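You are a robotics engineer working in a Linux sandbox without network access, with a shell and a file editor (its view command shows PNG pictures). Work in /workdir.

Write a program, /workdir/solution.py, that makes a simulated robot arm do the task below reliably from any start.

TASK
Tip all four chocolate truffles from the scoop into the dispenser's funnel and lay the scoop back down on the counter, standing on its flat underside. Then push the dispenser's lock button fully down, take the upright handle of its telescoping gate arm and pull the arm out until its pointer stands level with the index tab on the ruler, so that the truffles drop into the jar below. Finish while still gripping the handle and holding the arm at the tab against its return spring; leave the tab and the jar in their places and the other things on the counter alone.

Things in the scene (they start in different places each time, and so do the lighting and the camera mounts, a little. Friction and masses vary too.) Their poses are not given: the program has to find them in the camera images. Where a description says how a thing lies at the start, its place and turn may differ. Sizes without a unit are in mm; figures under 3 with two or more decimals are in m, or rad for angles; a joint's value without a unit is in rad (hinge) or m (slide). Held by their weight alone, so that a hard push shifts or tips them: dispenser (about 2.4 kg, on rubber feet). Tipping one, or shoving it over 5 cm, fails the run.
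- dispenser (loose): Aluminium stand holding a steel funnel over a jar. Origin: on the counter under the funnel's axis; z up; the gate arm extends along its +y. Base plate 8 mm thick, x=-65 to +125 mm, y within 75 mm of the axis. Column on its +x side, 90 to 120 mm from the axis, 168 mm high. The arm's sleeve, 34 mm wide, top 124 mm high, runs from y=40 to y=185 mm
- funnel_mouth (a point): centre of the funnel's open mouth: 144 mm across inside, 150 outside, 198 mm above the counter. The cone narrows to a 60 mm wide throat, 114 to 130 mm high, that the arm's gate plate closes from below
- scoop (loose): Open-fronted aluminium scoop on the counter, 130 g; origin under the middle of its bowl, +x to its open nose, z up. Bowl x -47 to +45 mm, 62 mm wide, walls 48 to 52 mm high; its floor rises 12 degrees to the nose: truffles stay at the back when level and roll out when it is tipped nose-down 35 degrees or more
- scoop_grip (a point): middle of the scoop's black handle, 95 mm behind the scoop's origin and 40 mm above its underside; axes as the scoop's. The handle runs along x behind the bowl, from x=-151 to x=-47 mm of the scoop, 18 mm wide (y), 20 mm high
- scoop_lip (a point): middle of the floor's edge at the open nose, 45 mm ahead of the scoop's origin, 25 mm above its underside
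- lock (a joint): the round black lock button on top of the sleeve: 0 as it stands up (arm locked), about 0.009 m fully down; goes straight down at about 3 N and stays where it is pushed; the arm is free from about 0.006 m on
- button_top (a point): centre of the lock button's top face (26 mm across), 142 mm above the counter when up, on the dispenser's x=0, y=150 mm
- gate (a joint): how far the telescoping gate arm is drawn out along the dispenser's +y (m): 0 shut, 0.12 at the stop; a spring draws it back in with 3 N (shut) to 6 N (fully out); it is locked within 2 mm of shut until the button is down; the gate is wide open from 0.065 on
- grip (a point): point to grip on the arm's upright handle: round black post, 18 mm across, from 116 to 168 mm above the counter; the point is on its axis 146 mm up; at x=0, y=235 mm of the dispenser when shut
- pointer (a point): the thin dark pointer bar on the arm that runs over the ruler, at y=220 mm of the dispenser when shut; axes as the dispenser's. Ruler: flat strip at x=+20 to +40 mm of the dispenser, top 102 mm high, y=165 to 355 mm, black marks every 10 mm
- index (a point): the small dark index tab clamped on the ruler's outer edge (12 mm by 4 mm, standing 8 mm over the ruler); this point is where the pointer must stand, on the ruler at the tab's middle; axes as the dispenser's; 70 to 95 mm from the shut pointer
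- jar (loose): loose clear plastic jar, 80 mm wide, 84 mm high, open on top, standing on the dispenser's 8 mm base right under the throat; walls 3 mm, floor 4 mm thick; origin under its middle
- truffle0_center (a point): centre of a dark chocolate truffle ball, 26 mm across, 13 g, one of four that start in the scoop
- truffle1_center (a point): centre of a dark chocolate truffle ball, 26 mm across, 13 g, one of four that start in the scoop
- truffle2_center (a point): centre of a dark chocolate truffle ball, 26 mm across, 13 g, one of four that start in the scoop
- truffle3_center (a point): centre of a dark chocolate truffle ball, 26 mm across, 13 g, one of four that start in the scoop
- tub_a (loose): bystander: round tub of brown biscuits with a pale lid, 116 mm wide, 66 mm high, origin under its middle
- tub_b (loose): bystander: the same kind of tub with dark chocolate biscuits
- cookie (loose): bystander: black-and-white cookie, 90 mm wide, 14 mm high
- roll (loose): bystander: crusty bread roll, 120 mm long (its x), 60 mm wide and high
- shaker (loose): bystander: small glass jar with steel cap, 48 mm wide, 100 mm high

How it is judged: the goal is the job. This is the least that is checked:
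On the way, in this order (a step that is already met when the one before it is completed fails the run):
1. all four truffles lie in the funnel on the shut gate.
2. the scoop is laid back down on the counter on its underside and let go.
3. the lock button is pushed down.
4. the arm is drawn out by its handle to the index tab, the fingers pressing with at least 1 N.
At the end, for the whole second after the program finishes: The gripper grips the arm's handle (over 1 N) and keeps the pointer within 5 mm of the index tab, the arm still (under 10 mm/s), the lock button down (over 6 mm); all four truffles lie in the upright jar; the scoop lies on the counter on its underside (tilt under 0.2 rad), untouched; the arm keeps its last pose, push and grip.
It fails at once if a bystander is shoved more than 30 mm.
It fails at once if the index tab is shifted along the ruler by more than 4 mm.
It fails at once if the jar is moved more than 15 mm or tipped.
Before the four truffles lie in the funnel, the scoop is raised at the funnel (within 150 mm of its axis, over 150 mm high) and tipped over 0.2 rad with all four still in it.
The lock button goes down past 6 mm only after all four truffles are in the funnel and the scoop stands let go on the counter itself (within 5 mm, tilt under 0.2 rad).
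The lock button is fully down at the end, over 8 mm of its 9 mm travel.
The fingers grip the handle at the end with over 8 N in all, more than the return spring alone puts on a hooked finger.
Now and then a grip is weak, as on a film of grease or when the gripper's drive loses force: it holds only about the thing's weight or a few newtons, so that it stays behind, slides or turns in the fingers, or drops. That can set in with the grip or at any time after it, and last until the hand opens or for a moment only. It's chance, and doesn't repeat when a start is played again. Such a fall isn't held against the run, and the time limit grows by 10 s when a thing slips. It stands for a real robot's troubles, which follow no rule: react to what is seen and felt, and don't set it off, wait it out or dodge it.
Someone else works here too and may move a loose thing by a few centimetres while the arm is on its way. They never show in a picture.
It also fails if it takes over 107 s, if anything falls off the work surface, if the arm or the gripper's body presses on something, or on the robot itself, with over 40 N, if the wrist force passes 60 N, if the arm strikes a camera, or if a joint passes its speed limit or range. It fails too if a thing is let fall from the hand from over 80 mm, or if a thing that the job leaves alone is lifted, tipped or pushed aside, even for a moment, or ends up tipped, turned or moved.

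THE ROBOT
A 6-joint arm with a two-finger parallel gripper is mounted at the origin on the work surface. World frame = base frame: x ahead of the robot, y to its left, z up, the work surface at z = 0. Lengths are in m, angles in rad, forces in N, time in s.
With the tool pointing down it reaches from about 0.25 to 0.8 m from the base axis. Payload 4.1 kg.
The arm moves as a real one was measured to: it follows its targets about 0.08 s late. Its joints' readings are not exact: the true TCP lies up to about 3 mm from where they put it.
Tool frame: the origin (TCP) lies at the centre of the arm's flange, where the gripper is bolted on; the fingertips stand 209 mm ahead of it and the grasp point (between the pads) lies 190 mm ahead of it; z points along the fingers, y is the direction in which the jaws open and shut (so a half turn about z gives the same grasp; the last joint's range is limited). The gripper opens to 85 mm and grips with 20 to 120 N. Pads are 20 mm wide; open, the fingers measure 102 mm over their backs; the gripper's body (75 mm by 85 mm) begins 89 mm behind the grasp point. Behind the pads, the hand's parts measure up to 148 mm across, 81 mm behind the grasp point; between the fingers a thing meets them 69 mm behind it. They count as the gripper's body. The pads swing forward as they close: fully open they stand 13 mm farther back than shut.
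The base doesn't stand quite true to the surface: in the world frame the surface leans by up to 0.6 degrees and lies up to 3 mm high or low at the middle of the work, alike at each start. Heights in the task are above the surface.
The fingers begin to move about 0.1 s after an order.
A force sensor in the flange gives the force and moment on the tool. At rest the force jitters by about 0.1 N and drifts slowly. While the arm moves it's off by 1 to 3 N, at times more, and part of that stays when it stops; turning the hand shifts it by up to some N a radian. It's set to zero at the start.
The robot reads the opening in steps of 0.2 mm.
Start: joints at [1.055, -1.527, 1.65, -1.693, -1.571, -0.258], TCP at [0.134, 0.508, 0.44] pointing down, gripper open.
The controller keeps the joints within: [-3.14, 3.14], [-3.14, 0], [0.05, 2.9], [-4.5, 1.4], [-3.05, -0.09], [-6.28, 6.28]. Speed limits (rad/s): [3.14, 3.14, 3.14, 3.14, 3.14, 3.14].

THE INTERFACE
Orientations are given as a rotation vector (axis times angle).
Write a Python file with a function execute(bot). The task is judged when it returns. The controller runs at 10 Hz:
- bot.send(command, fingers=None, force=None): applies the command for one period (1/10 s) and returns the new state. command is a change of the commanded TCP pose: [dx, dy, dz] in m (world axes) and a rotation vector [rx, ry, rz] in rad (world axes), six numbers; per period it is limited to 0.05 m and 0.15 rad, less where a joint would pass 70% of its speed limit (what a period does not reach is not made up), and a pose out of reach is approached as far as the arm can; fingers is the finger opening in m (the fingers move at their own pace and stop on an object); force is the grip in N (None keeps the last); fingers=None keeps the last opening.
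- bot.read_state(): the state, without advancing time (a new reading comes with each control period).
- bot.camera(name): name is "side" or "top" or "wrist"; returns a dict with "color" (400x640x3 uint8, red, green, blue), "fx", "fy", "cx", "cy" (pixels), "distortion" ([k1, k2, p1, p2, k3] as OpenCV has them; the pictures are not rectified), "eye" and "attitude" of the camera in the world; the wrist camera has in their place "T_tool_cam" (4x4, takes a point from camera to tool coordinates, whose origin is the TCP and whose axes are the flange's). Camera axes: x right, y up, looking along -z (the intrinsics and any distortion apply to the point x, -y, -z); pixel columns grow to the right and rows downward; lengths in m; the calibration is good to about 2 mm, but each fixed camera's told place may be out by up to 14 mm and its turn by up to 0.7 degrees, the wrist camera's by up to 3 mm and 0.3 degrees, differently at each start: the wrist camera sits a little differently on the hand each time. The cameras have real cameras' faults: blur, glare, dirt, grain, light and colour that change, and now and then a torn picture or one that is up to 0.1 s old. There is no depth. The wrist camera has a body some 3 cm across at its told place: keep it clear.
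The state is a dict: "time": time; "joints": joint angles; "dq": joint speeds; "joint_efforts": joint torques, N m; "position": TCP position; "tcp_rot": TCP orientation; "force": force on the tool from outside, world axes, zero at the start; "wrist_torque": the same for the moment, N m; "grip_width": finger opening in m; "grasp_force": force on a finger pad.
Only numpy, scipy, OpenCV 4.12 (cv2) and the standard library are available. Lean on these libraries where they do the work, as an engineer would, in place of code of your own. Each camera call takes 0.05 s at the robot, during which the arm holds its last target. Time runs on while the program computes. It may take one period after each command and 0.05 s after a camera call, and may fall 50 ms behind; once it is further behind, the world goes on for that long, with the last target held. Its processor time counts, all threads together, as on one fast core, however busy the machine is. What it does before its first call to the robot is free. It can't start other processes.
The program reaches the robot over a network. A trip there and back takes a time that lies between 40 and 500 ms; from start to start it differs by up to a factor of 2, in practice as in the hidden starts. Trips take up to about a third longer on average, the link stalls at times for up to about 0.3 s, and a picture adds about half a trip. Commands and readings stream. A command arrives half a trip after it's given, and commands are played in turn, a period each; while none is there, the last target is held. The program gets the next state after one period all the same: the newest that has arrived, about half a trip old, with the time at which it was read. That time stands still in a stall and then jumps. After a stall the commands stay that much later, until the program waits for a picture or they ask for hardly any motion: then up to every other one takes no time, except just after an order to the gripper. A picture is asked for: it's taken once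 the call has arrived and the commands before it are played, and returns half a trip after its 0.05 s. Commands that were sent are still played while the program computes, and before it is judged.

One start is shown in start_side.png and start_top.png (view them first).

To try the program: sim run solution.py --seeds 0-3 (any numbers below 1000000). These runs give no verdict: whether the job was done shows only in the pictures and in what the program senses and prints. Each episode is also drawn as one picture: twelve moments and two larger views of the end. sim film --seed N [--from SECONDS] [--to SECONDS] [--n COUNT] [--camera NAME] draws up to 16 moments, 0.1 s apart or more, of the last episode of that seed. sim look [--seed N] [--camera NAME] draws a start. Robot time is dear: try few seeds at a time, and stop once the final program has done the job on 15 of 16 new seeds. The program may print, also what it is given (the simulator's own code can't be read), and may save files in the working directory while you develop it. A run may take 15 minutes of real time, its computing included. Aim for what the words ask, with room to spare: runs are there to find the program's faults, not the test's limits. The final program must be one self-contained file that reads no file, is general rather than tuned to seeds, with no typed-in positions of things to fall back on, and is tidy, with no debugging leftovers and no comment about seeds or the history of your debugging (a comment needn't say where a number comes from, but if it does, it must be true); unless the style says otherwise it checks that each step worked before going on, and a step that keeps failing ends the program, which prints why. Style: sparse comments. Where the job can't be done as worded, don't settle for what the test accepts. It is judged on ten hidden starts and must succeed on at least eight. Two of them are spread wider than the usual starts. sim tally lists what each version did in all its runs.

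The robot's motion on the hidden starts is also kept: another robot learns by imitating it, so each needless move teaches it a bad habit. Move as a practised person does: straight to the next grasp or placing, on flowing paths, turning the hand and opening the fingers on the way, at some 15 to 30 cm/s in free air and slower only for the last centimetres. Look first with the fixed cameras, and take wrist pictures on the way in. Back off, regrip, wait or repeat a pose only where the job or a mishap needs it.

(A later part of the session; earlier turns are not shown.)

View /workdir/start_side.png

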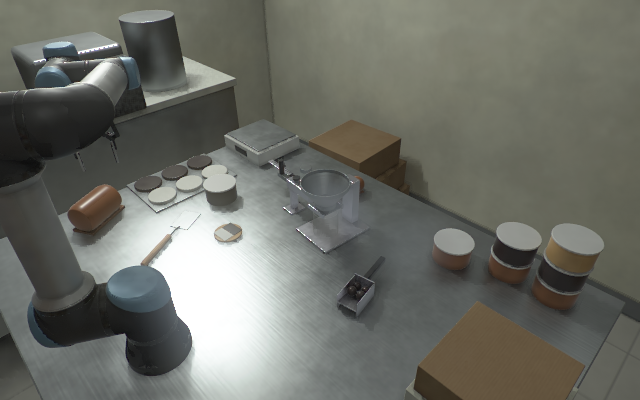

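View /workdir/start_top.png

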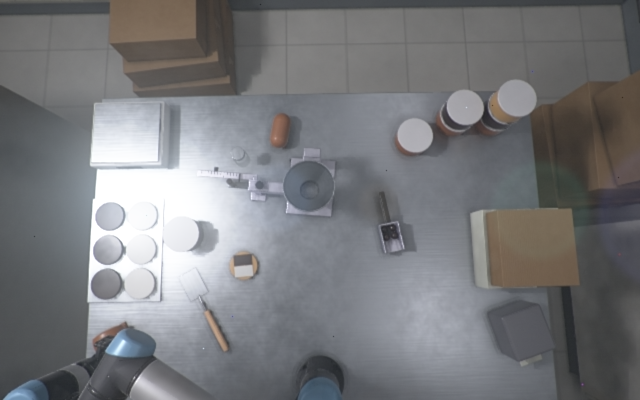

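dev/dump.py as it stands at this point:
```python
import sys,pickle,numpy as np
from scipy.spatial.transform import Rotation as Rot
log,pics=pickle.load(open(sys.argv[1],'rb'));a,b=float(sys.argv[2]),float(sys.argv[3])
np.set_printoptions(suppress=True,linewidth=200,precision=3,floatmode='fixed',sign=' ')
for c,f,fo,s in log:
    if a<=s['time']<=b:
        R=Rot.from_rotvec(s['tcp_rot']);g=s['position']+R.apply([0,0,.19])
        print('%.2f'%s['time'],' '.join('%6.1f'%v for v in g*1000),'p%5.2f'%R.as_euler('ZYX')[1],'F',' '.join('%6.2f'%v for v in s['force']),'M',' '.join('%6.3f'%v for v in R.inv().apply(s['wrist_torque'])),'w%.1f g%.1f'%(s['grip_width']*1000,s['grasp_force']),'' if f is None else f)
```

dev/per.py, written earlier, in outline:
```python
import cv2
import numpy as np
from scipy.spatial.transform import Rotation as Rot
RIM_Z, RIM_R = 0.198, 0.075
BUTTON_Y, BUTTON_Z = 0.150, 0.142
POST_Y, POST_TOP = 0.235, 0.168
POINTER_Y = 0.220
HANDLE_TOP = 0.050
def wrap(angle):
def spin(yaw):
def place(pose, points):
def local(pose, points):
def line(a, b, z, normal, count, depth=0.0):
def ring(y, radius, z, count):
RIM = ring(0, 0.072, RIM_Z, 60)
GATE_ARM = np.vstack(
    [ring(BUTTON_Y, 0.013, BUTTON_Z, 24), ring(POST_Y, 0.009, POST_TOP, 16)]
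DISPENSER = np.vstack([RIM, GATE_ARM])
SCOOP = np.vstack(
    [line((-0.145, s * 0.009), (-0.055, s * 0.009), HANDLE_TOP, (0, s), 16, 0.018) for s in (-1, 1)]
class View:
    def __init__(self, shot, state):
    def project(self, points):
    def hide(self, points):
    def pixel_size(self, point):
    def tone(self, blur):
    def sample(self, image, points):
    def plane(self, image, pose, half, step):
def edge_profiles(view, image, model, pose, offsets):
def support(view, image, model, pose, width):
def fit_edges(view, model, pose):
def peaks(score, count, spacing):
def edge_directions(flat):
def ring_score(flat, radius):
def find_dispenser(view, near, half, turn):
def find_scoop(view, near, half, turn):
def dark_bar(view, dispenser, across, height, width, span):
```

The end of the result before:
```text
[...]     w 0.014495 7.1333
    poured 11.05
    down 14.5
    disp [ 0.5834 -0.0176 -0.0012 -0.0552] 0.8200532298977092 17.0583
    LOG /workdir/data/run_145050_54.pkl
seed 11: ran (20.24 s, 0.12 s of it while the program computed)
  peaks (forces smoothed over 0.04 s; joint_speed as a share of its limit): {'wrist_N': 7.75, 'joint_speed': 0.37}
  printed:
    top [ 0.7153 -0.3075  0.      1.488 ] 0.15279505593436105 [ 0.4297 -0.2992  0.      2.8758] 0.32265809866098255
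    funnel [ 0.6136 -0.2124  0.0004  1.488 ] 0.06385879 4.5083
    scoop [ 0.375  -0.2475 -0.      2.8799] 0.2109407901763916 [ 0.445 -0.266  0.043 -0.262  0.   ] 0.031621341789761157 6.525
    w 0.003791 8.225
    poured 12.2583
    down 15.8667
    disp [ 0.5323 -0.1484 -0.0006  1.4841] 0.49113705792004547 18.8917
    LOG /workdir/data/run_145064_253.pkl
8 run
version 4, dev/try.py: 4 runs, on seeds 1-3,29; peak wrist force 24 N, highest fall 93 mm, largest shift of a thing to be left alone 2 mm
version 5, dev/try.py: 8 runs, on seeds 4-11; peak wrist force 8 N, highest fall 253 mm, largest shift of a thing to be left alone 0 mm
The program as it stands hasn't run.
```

```bash
cd /workdir; python3 - <<'E'
import pickle,cv2,numpy as np
rows=[]
for f in ['144784_107','144766_454','144792_134','144798_107','145013_357','145029_51','145050_54','145064_253']:
    log,pics=pickle.load(open(f'data/run_{f}.pkl','rb'))
    w=[cv2.resize(pics[k][1]['color'][...,::-1],(384,240),interpolation=cv2.INTER_AREA) for k in (0,1,4,5,6)]
    rows+=[np.hstack(w)]
cv2.imwrite('dev/z.png',np.vstack(rows))
cv2.imwrite('dev/z2.png',np.hstack([pics[0][1]['color'][...,::-1],cv2.imread('looks/top_11.png')]))
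E
python3 dev/dump.py data/run_144784_107.pkl 6.7 14.5; ls pics
```

View /workdir/dev/z.png

View /workdir/dev/z2.png

```text
6.70  563.3 -173.1   48.4 p 0.00 F   1.59   6.27  -0.25 M  0.196  0.028  0.049 w45.9 g0.0 0.0
6.81  563.3 -173.1   42.9 p 0.00 F   0.76   7.30  -0.25 M  0.208  0.013  0.066 w45.9 g0.0 
6.92  563.3 -173.1   41.2 p 0.00 F   1.45   6.66   0.13 M  0.205  0.032  0.062 w44.6 g0.0 
7.02  563.3 -173.1   41.2 p 0.00 F   1.43   6.63   0.35 M  0.190  0.028  0.049 w30.1 g0.0 
7.11  563.4 -173.2   41.3 p-0.00 F   2.09   6.35   5.02 M  0.257  0.041  0.055 w16.5 g24.2 
7.54  563.5 -173.2   41.5 p-0.00 F   1.02   6.83   4.09 M  0.339 -0.261  0.071 w14.7 g61.1 
7.64  563.5 -173.2   41.5 p-0.00 F   0.89   7.06   4.13 M  0.328 -0.251  0.060 w14.7 g61.0 
7.74  563.2 -173.1   42.8 p 0.00 F   1.67   6.74  -2.05 M  0.208  0.118  0.061 w14.7 g60.5 
7.84  563.1 -173.0   48.1 p 0.00 F   1.57   7.00  -2.28 M  0.226  0.129  0.069 w14.7 g60.5 
7.94  563.2 -173.1   57.2 p 0.00 F   1.02   8.04  -2.25 M  0.209  0.127  0.065 w14.7 g60.5 
8.04  563.2 -173.0   71.0 p 0.00 F   1.24   7.09  -2.52 M  0.218  0.133  0.059 w14.7 g60.5 
8.12  563.2 -173.1   87.4 p 0.00 F   1.33   6.26  -3.15 M  0.214  0.126  0.063 w14.7 g60.5 
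8.24  563.4 -173.2  116.7 p 0.00 F   1.52   6.69  -1.72 M  0.207  0.131  0.054 w14.7 g60.5 
8.34  563.5 -173.2  143.9 p 0.00 F   0.95   7.58  -1.84 M  0.203  0.135  0.050 w14.7 g60.5 
8.44  563.5 -173.3  171.1 p 0.00 F  -0.07   7.31  -2.31 M  0.218  0.107  0.069 w14.7 g60.5 
8.54  563.6 -173.3  197.2 p-0.00 F   0.03   7.47  -2.21 M  0.224  0.121  0.068 w14.7 g60.5 
8.64  564.0 -172.6  219.6 p-0.00 F   2.23   6.59  -2.25 M  0.208  0.097  0.073 w14.7 g60.5 
8.74  566.3 -168.9  238.2 p-0.00 F   1.55   7.42  -2.73 M  0.189  0.064  0.075 w14.7 g60.5 
8.83  571.6 -160.9  251.9 p-0.00 F   1.98   7.90  -1.87 M  0.154  0.067  0.071 w14.7 g60.5 
8.94  581.2 -146.0  260.8 p-0.00 F   3.55   8.05  -1.96 M  0.206  0.050  0.072 w14.7 g60.5 
9.03  590.5 -131.4  262.4 p-0.00 F   2.77   7.55  -1.31 M  0.231  0.051  0.068 w14.7 g60.5 
9.14  601.5 -112.8  261.0 p-0.00 F   3.91   6.89   0.17 M  0.258  0.044  0.087 w14.7 g60.5 
9.24  608.6  -95.3  259.6 p-0.02 F   4.70   6.88  -1.96 M  0.291  0.037  0.094 w14.7 g60.5 
9.32  610.0  -82.5  259.5 p-0.05 F   4.39   8.54  -1.01 M  0.370 -0.004  0.098 w14.7 g60.5 
9.43  605.3  -70.7  260.8 p-0.11 F   3.56   9.16  -2.24 M  0.348 -0.189  0.092 w14.7 g60.5 
9.54  596.7  -62.9  262.9 p-0.16 F   3.61   8.19  -1.37 M  0.291 -0.330  0.104 w14.7 g60.5 
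9.64  588.6  -56.8  264.6 p-0.22 F   4.82   8.81  -1.70 M  0.300 -0.441  0.098 w14.7 g60.5 
9.74  581.8  -51.7  265.9 p-0.28 F   3.42   7.71  -2.21 M  0.260 -0.577  0.100 w14.7 g60.5 
9.84  576.3  -47.6  266.6 p-0.33 F   3.43   8.49  -2.58 M  0.283 -0.696  0.107 w14.7 g60.5 
9.94  571.6  -44.1  267.2 p-0.38 F   3.75   8.44  -2.96 M  0.290 -0.795  0.107 w14.7 g60.5 
10.04  567.4  -40.9  268.0 p-0.44 F   1.93   8.52  -4.39 M  0.285 -0.915  0.099 w14.7 g60.5 
10.12  564.2  -38.5  268.8 p-0.48 F   2.95   8.79  -3.12 M  0.262 -0.978  0.088 w14.7 g60.5 
10.24  560.0  -35.3  270.1 p-0.54 F   3.19   9.52  -3.97 M  0.264 -1.151  0.106 w14.5 g60.7 
10.34  556.5  -32.6  271.5 p-0.59 F   3.03   8.23  -4.26 M  0.271 -1.191  0.110 w14.5 g60.7 
10.44  552.8  -29.8  273.4 p-0.65 F   2.94   8.99  -4.20 M  0.275 -1.289  0.099 w14.5 g60.7 
10.54  549.4  -27.3  275.2 p-0.69 F   2.47   8.79  -4.75 M  0.279 -1.393  0.112 w14.5 g60.7 
10.64  547.4  -25.8  276.3 p-0.72 F   2.77   8.62  -4.79 M  0.279 -1.462  0.106 w14.5 g60.7 
10.74  547.0  -25.5  276.7 p-0.73 F   2.73   8.73  -5.03 M  0.266 -1.473  0.110 w14.5 g60.7 
11.16  547.0  -25.6  276.8 p-0.73 F   2.88   8.87  -4.74 M  0.280 -1.454  0.113 w14.5 g60.7 
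11.26  547.0  -25.6  276.8 p-0.73 F   2.86   8.86  -4.55 M  0.267 -1.448  0.109 w14.5 g60.7 
11.36  547.5  -26.0  276.8 p-0.72 F   2.32   8.94  -4.54 M  0.268 -1.461  0.105 w14.5 g60.7 
11.44  549.2  -27.1  277.0 p-0.70 F   2.42   9.80  -4.67 M  0.292 -1.493  0.098 w14.5 g60.7 
11.56  553.9  -30.6  278.3 p-0.65 F   2.10   9.29  -4.69 M  0.273 -1.363  0.111 w14.5 g60.7 
11.66  560.4  -35.3  279.9 p-0.58 F   3.29  10.20  -4.34 M  0.298 -1.249  0.119 w14.5 g60.7 
11.76  568.5  -41.4  281.3 p-0.50 F   2.90  10.42  -4.16 M  0.297 -1.062  0.106 w14.5 g60.7 
11.86  577.4  -48.2  280.9 p-0.41 F   2.51   8.38  -2.58 M  0.308 -0.840  0.108 w14.5 g60.7 
11.96  586.7  -55.2  278.1 p-0.32 F   2.91   8.64  -1.10 M  0.288 -0.689  0.092 w14.5 g60.7 
12.06  596.1  -62.4  273.3 p-0.23 F   2.45   8.76  -1.84 M  0.285 -0.506  0.105 w14.5 g60.7 
12.16  604.4  -69.6  268.0 p-0.16 F   3.08   9.34  -0.81 M  0.304 -0.330  0.109 w14.5 g60.7 
12.26  609.3  -79.1  263.8 p-0.09 F   4.09  10.15  -1.42 M  0.354 -0.192  0.109 w14.5 g60.7 
12.36  608.4  -93.9  261.3 p-0.04 F   4.62   8.88  -0.75 M  0.364 -0.064  0.112 w14.5 g60.7 
12.46  601.2 -112.6  261.1 p-0.01 F   4.08   8.21  -1.58 M  0.312  0.066  0.097 w14.5 g60.7 
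12.56  590.7 -130.9  262.0 p-0.00 F   2.79   7.72  -1.44 M  0.230  0.052  0.083 w14.5 g60.7 
12.66  580.2 -147.4  260.2 p-0.00 F   2.92   8.22  -0.42 M  0.229  0.023  0.084 w14.5 g60.7 
12.76  571.4 -161.2  251.4 p-0.00 F   1.74   8.08  -0.01 M  0.206  0.045  0.078 w14.5 g60.7 
12.86  565.9 -169.8  235.8 p-0.00 F   1.54   7.95  -0.65 M  0.177  0.044  0.071 w14.5 g60.7 
12.96  563.8 -172.9  216.6 p-0.00 F   1.19   7.10  -0.77 M  0.193  0.042  0.063 w14.5 g60.7 
13.05  563.6 -173.4  196.2 p-0.00 F   1.06   7.72   0.64 M  0.212  0.056  0.065 w14.5 g60.7 
13.16  563.6 -173.3  167.7 p-0.00 F   2.22   6.17  -2.14 M  0.210  0.096  0.056 w14.5 g60.7 
13.26  563.6 -173.3  139.9 p 0.00 F   1.46   8.03  -0.85 M  0.200  0.105  0.060 w14.5 g60.7 
13.36  563.5 -173.3  112.3 p 0.00 F  -0.19   7.56  -0.93 M  0.191  0.113  0.058 w14.5 g60.7 
13.46  563.3 -173.1   87.7 p 0.00 F   1.60   6.89  -0.83 M  0.198  0.097  0.053 w14.5 g60.7 
13.54  563.2 -173.1   71.7 p 0.00 F   1.37   6.79  -2.24 M  0.211  0.082  0.061 w14.5 g60.7 
13.66  563.1 -173.0   56.4 p 0.00 F   0.47   7.50  -0.82 M  0.213  0.080  0.058 w14.5 g60.7 
13.76  563.2 -173.1   48.9 p 0.00 F   0.52   6.31  -1.39 M  0.201  0.080  0.053 w14.5 g60.7 
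13.86  563.2 -173.1   44.7 p 0.00 F   1.44   6.52  -1.19 M  0.201  0.073  0.057 w14.5 g60.7 0.046
14.28  563.4 -173.2   43.3 p-0.00 F   1.27   7.11   0.41 M  0.214  0.030  0.054 w45.7 g0.0 
14.38  563.3 -173.2   43.3 p-0.00 F   1.29   6.99   0.27 M  0.210  0.035  0.064 w45.9 g0.0 
14.47  563.4 -173.2   43.3 p-0.00 F   1.28   6.98   0.35 M  0.206  0.028  0.053 w45.9 g0.0 
film_10_1.png
film_10_2.png
film_10_29.png
film_10_3.png
film_18_10.png
film_18_11.png
film_18_4.png
film_18_5.png
film_18_6.png
film_18_7.png
film_18_8.png
film_18_9.png
film_5_0.png
film_6_0.png
look_1.png
look_2.png
look_3.png
look_4.png
look_5.png
part_0_0.png
part_1_0.png
```

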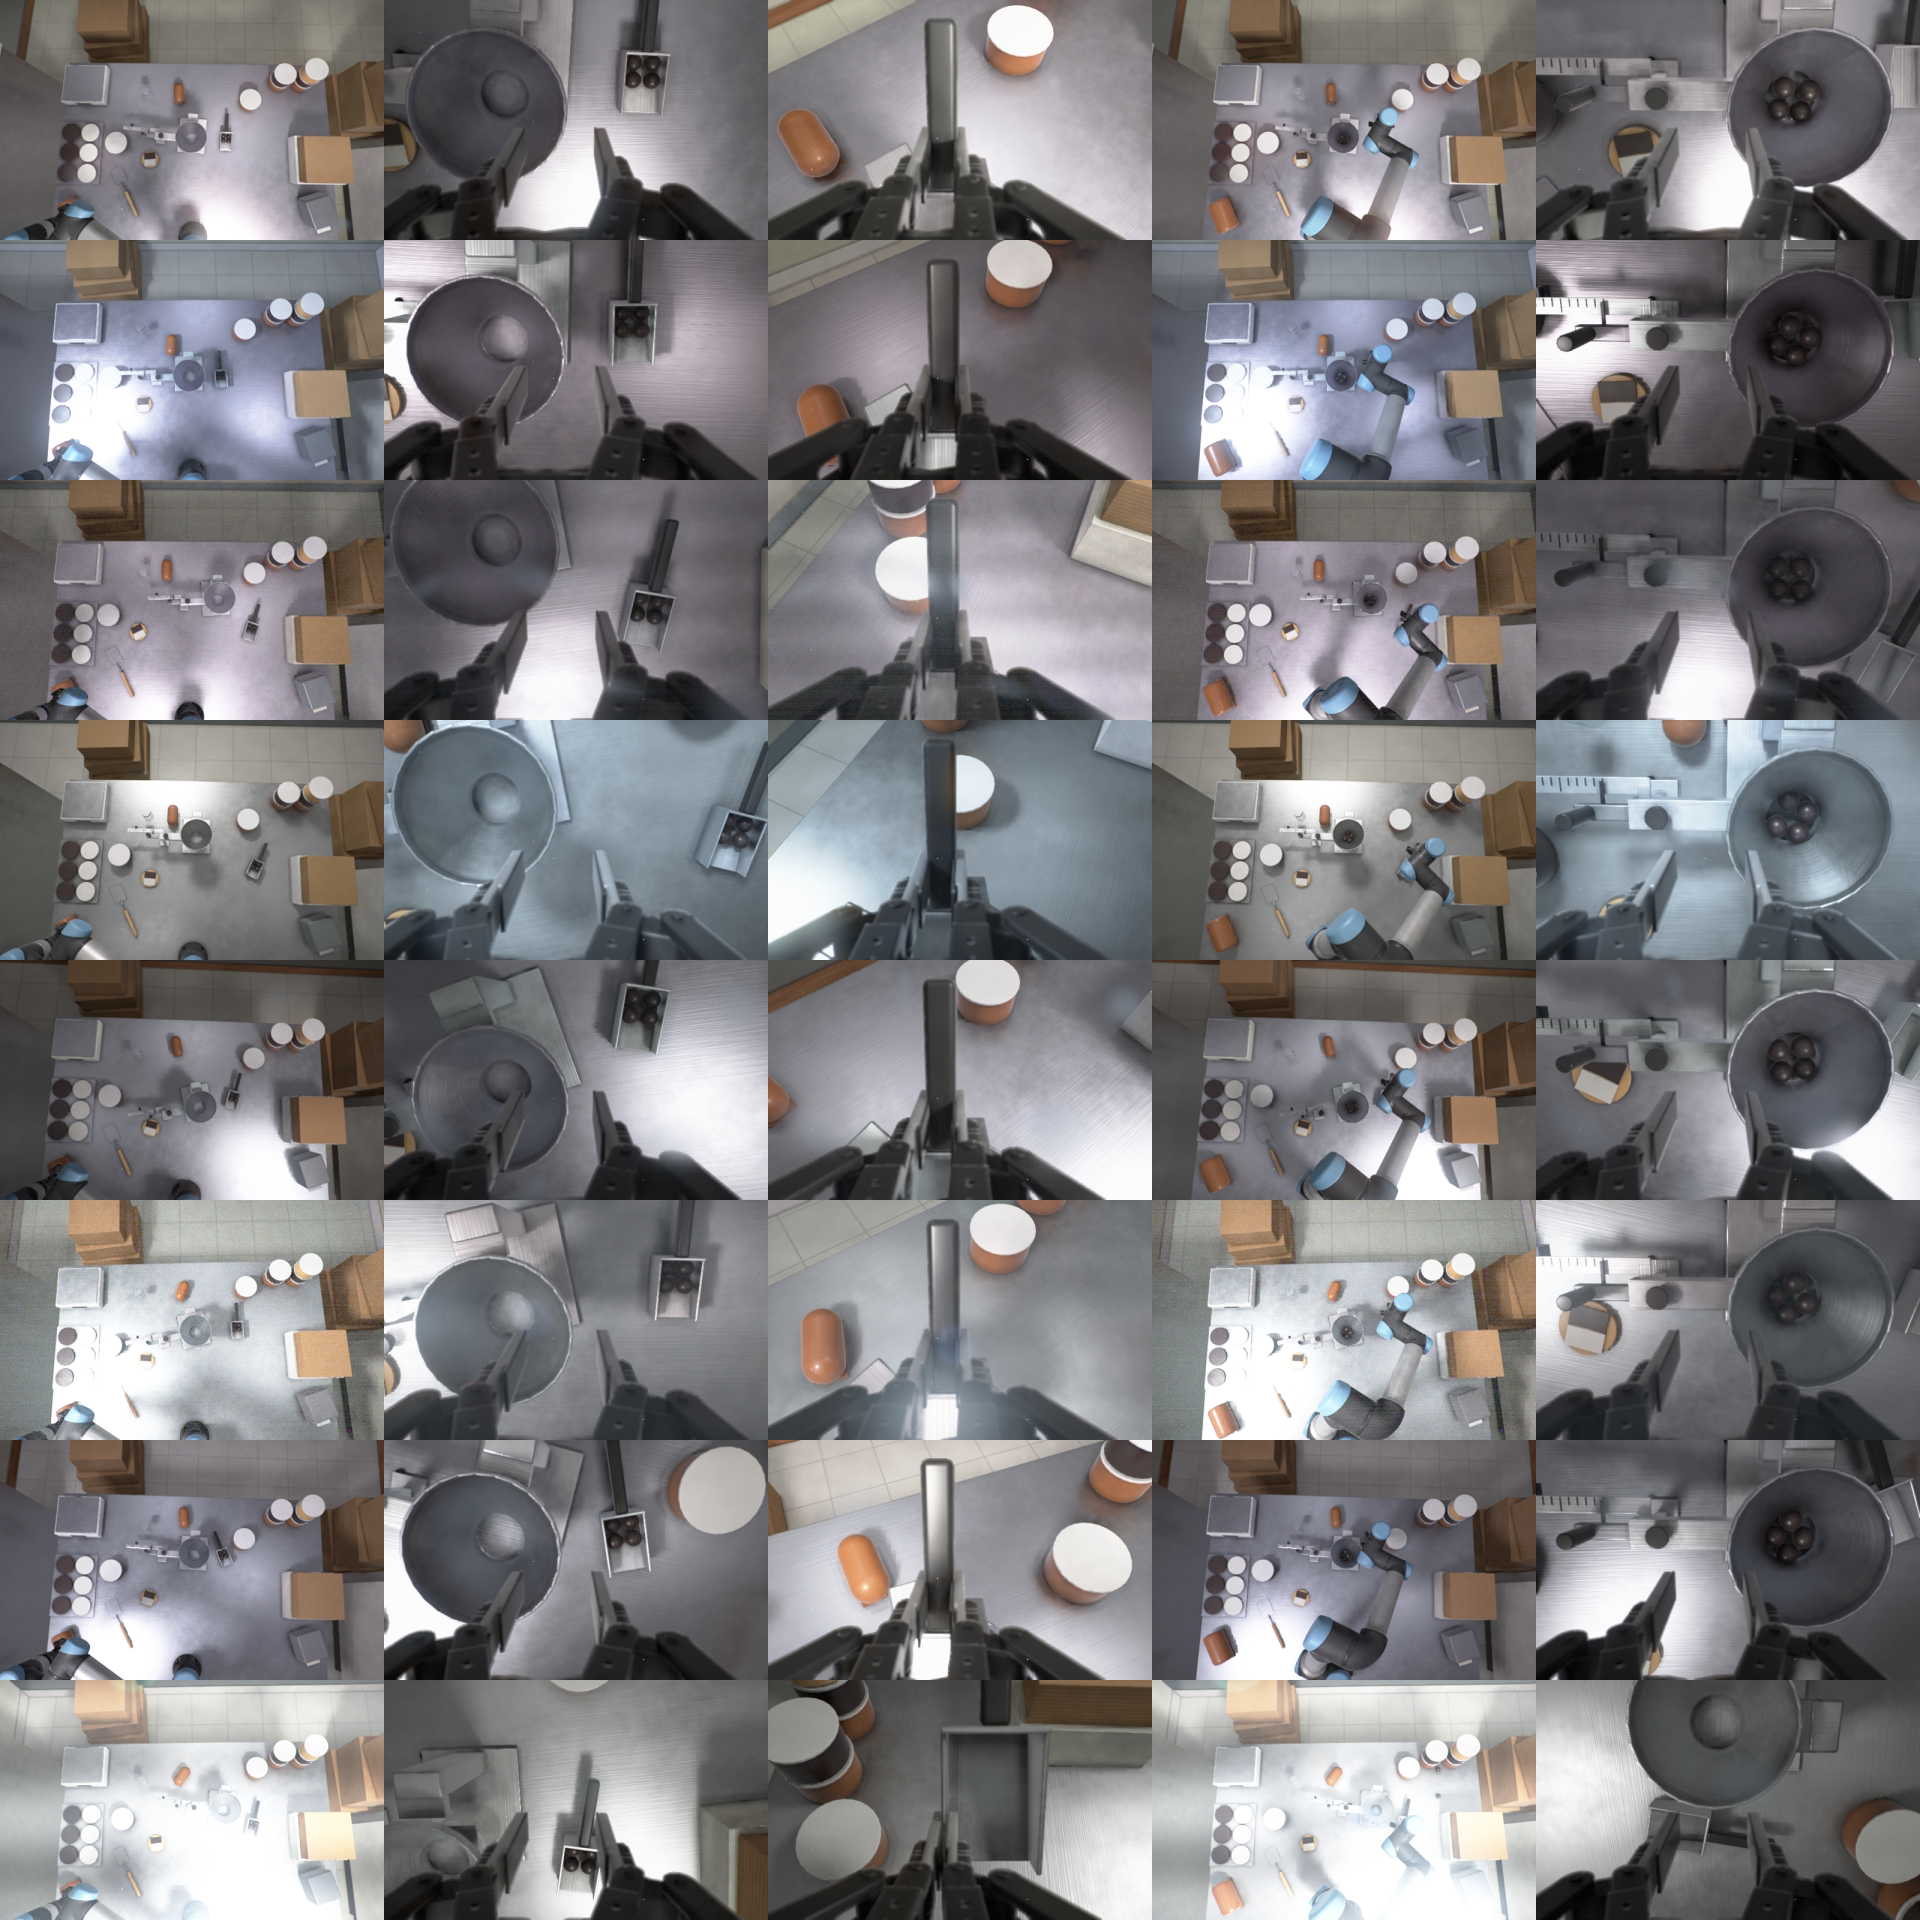

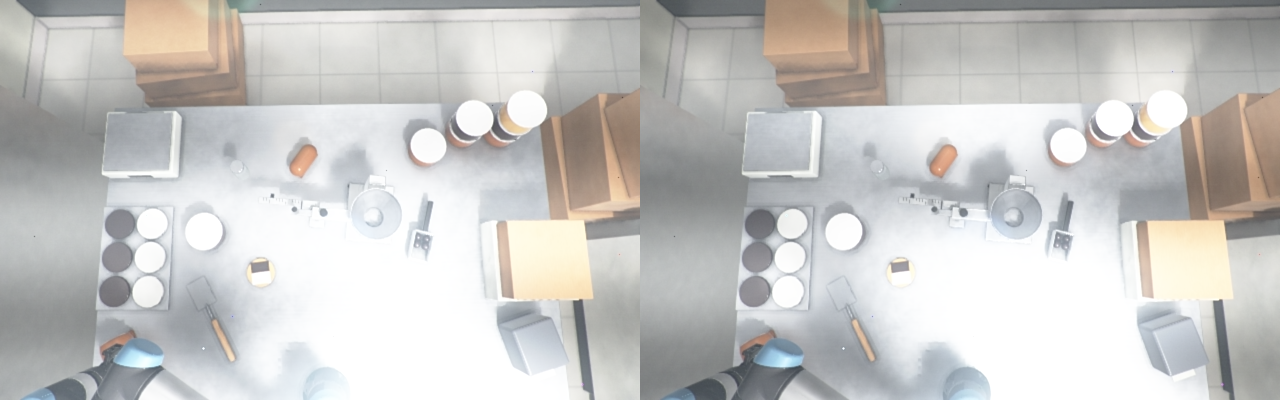

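```bash
cd /workdir; cat > dev/t_tone.py <<'E'
import sys,time,pickle,glob;sys.path.insert(0,'dev')
from per import *
np.set_printoptions(precision=2,suppress=True,linewidth=200)
cal={'fx': 391.58, 'fy': 391.13, 'cx': 319.92, 'cy': 198.51, 'distortion': [-0.0539, 0.0591, -0.0008, 0.0007, -0.0192], 'eye': [0.4,0,1.28], 'attitude': [0.128, -0.128, -1.567]}
R=np.load('dev/R.npy')
def lcn(g,e,k=61):
    g=g.astype(np.float32);m=cv2.blur(g,(k,k));sd=np.sqrt(np.maximum(cv2.blur(g*g,(k,k))-m*m,0));return (g-m)/(2.5*cv2.blur(sd,(k,k))+e)
tones={'log':lambda g:np.log(g+25.),'lin':lambda g:g/90.,'lcn':lambda g:lcn(g,25)}
name=sys.argv[1]
for haze,gain in((0,1),(120,.8)):
  res=[]
  for s in range(0,120):
    im=cv2.imread(f'looks/top_{s}.png')[...,::-1].astype(float)
    im=np.clip(im*gain+haze*.6+np.random.default_rng(s).normal(0,2*(haze>0),im.shape),0,255).astype(np.uint8)
    v=View(dict(cal,color=im),None);v.log=tones[name](cv2.cvtColor(v.color,cv2.COLOR_RGB2GRAY)).astype(np.float32)
    d,sd=find_dispenser(v,np.array([.5,0,0,0]),(.3,.55),np.pi)
    v.hide(place(d,ring(0,.078,RIM_Z,24)[:,:3]))
    c,sc=find_scoop(v,np.array([.45,0,0,np.pi]),(.3,.55),np.pi)
    res.append([np.linalg.norm(d[:2]-R[s,:2])<.01 and abs(wrap(d[3]-R[s,3]))<.1,sd,np.linalg.norm(c[:2]-R[s,5:7])<.015 and abs(wrap(c[3]-R[s,8]))<.2,sc])
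  r=np.array(res,float)
  print(name,haze,'disp good',np.sort(r[r[:,0]>0,1])[:5],'bad',r[r[:,0]==0,1],'scoop good',np.sort(r[r[:,2]>0,3])[:5],'bad',r[r[:,2]==0,3])
log,pics=pickle.load(open('data/run_145064_253.pkl','rb'))
v=View(pics[0][1],None);v.log=tones[name](cv2.cvtColor(v.color,cv2.COLOR_RGB2GRAY)).astype(np.float32)
print(name,find_dispenser(v,np.array([.5,0,0,0]),(.3,.55),np.pi),find_scoop(v,np.array([.45,0,0,np.pi]),(.3,.55),np.pi))
E
for n in log lin lcn; do OMP_NUM_THREADS=1 python3 dev/t_tone.py $n & done; wait
```

```text
log 0 disp good [0.44 0.45 0.47 0.52 0.53] bad [] scoop good [0.31 0.38 0.39 0.42 0.44] bad []
log 120 disp good [0.31 0.32 0.34 0.34 0.36] bad [] scoop good [0.18 0.22 0.28 0.28 0.3 ] bad []
log (array([ 0.72, -0.31,  0.  ,  1.49]), np.float64(0.1526573726109096)) (array([ 0.43, -0.3 ,  0.  ,  2.88]), np.float64(0.3226580253014198))
lin 0 disp good [0.57 0.63 0.63 0.64 0.65] bad [] scoop good [0.47 0.5  0.5  0.51 0.52] bad []
lin 120 disp good [0.53 0.54 0.56 0.58 0.58] bad [] scoop good [0.37 0.44 0.46 0.46 0.47] bad []
lin (array([ 0.52, -0.15, -0.  , -0.08]), np.float64(0.5358838217599051)) (array([ 0.43, -0.3 ,  0.  ,  2.87]), np.float64(0.5121670136084924))
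lcn 0 disp good [0.58 0.63 0.65 0.65 0.66] bad [] scoop good [0.44 0.48 0.49 0.49 0.5 ] bad []
lcn 120 disp good [0.56 0.57 0.62 0.64 0.64] bad [] scoop good [0.42 0.44 0.44 0.47 0.48] bad []
lcn (array([ 0.52, -0.15, -0.  , -0.08]), np.float64(0.5950691223144531)) (array([ 0.43, -0.3 ,  0.  ,  2.87]), np.float64(0.5362609716562124))
```

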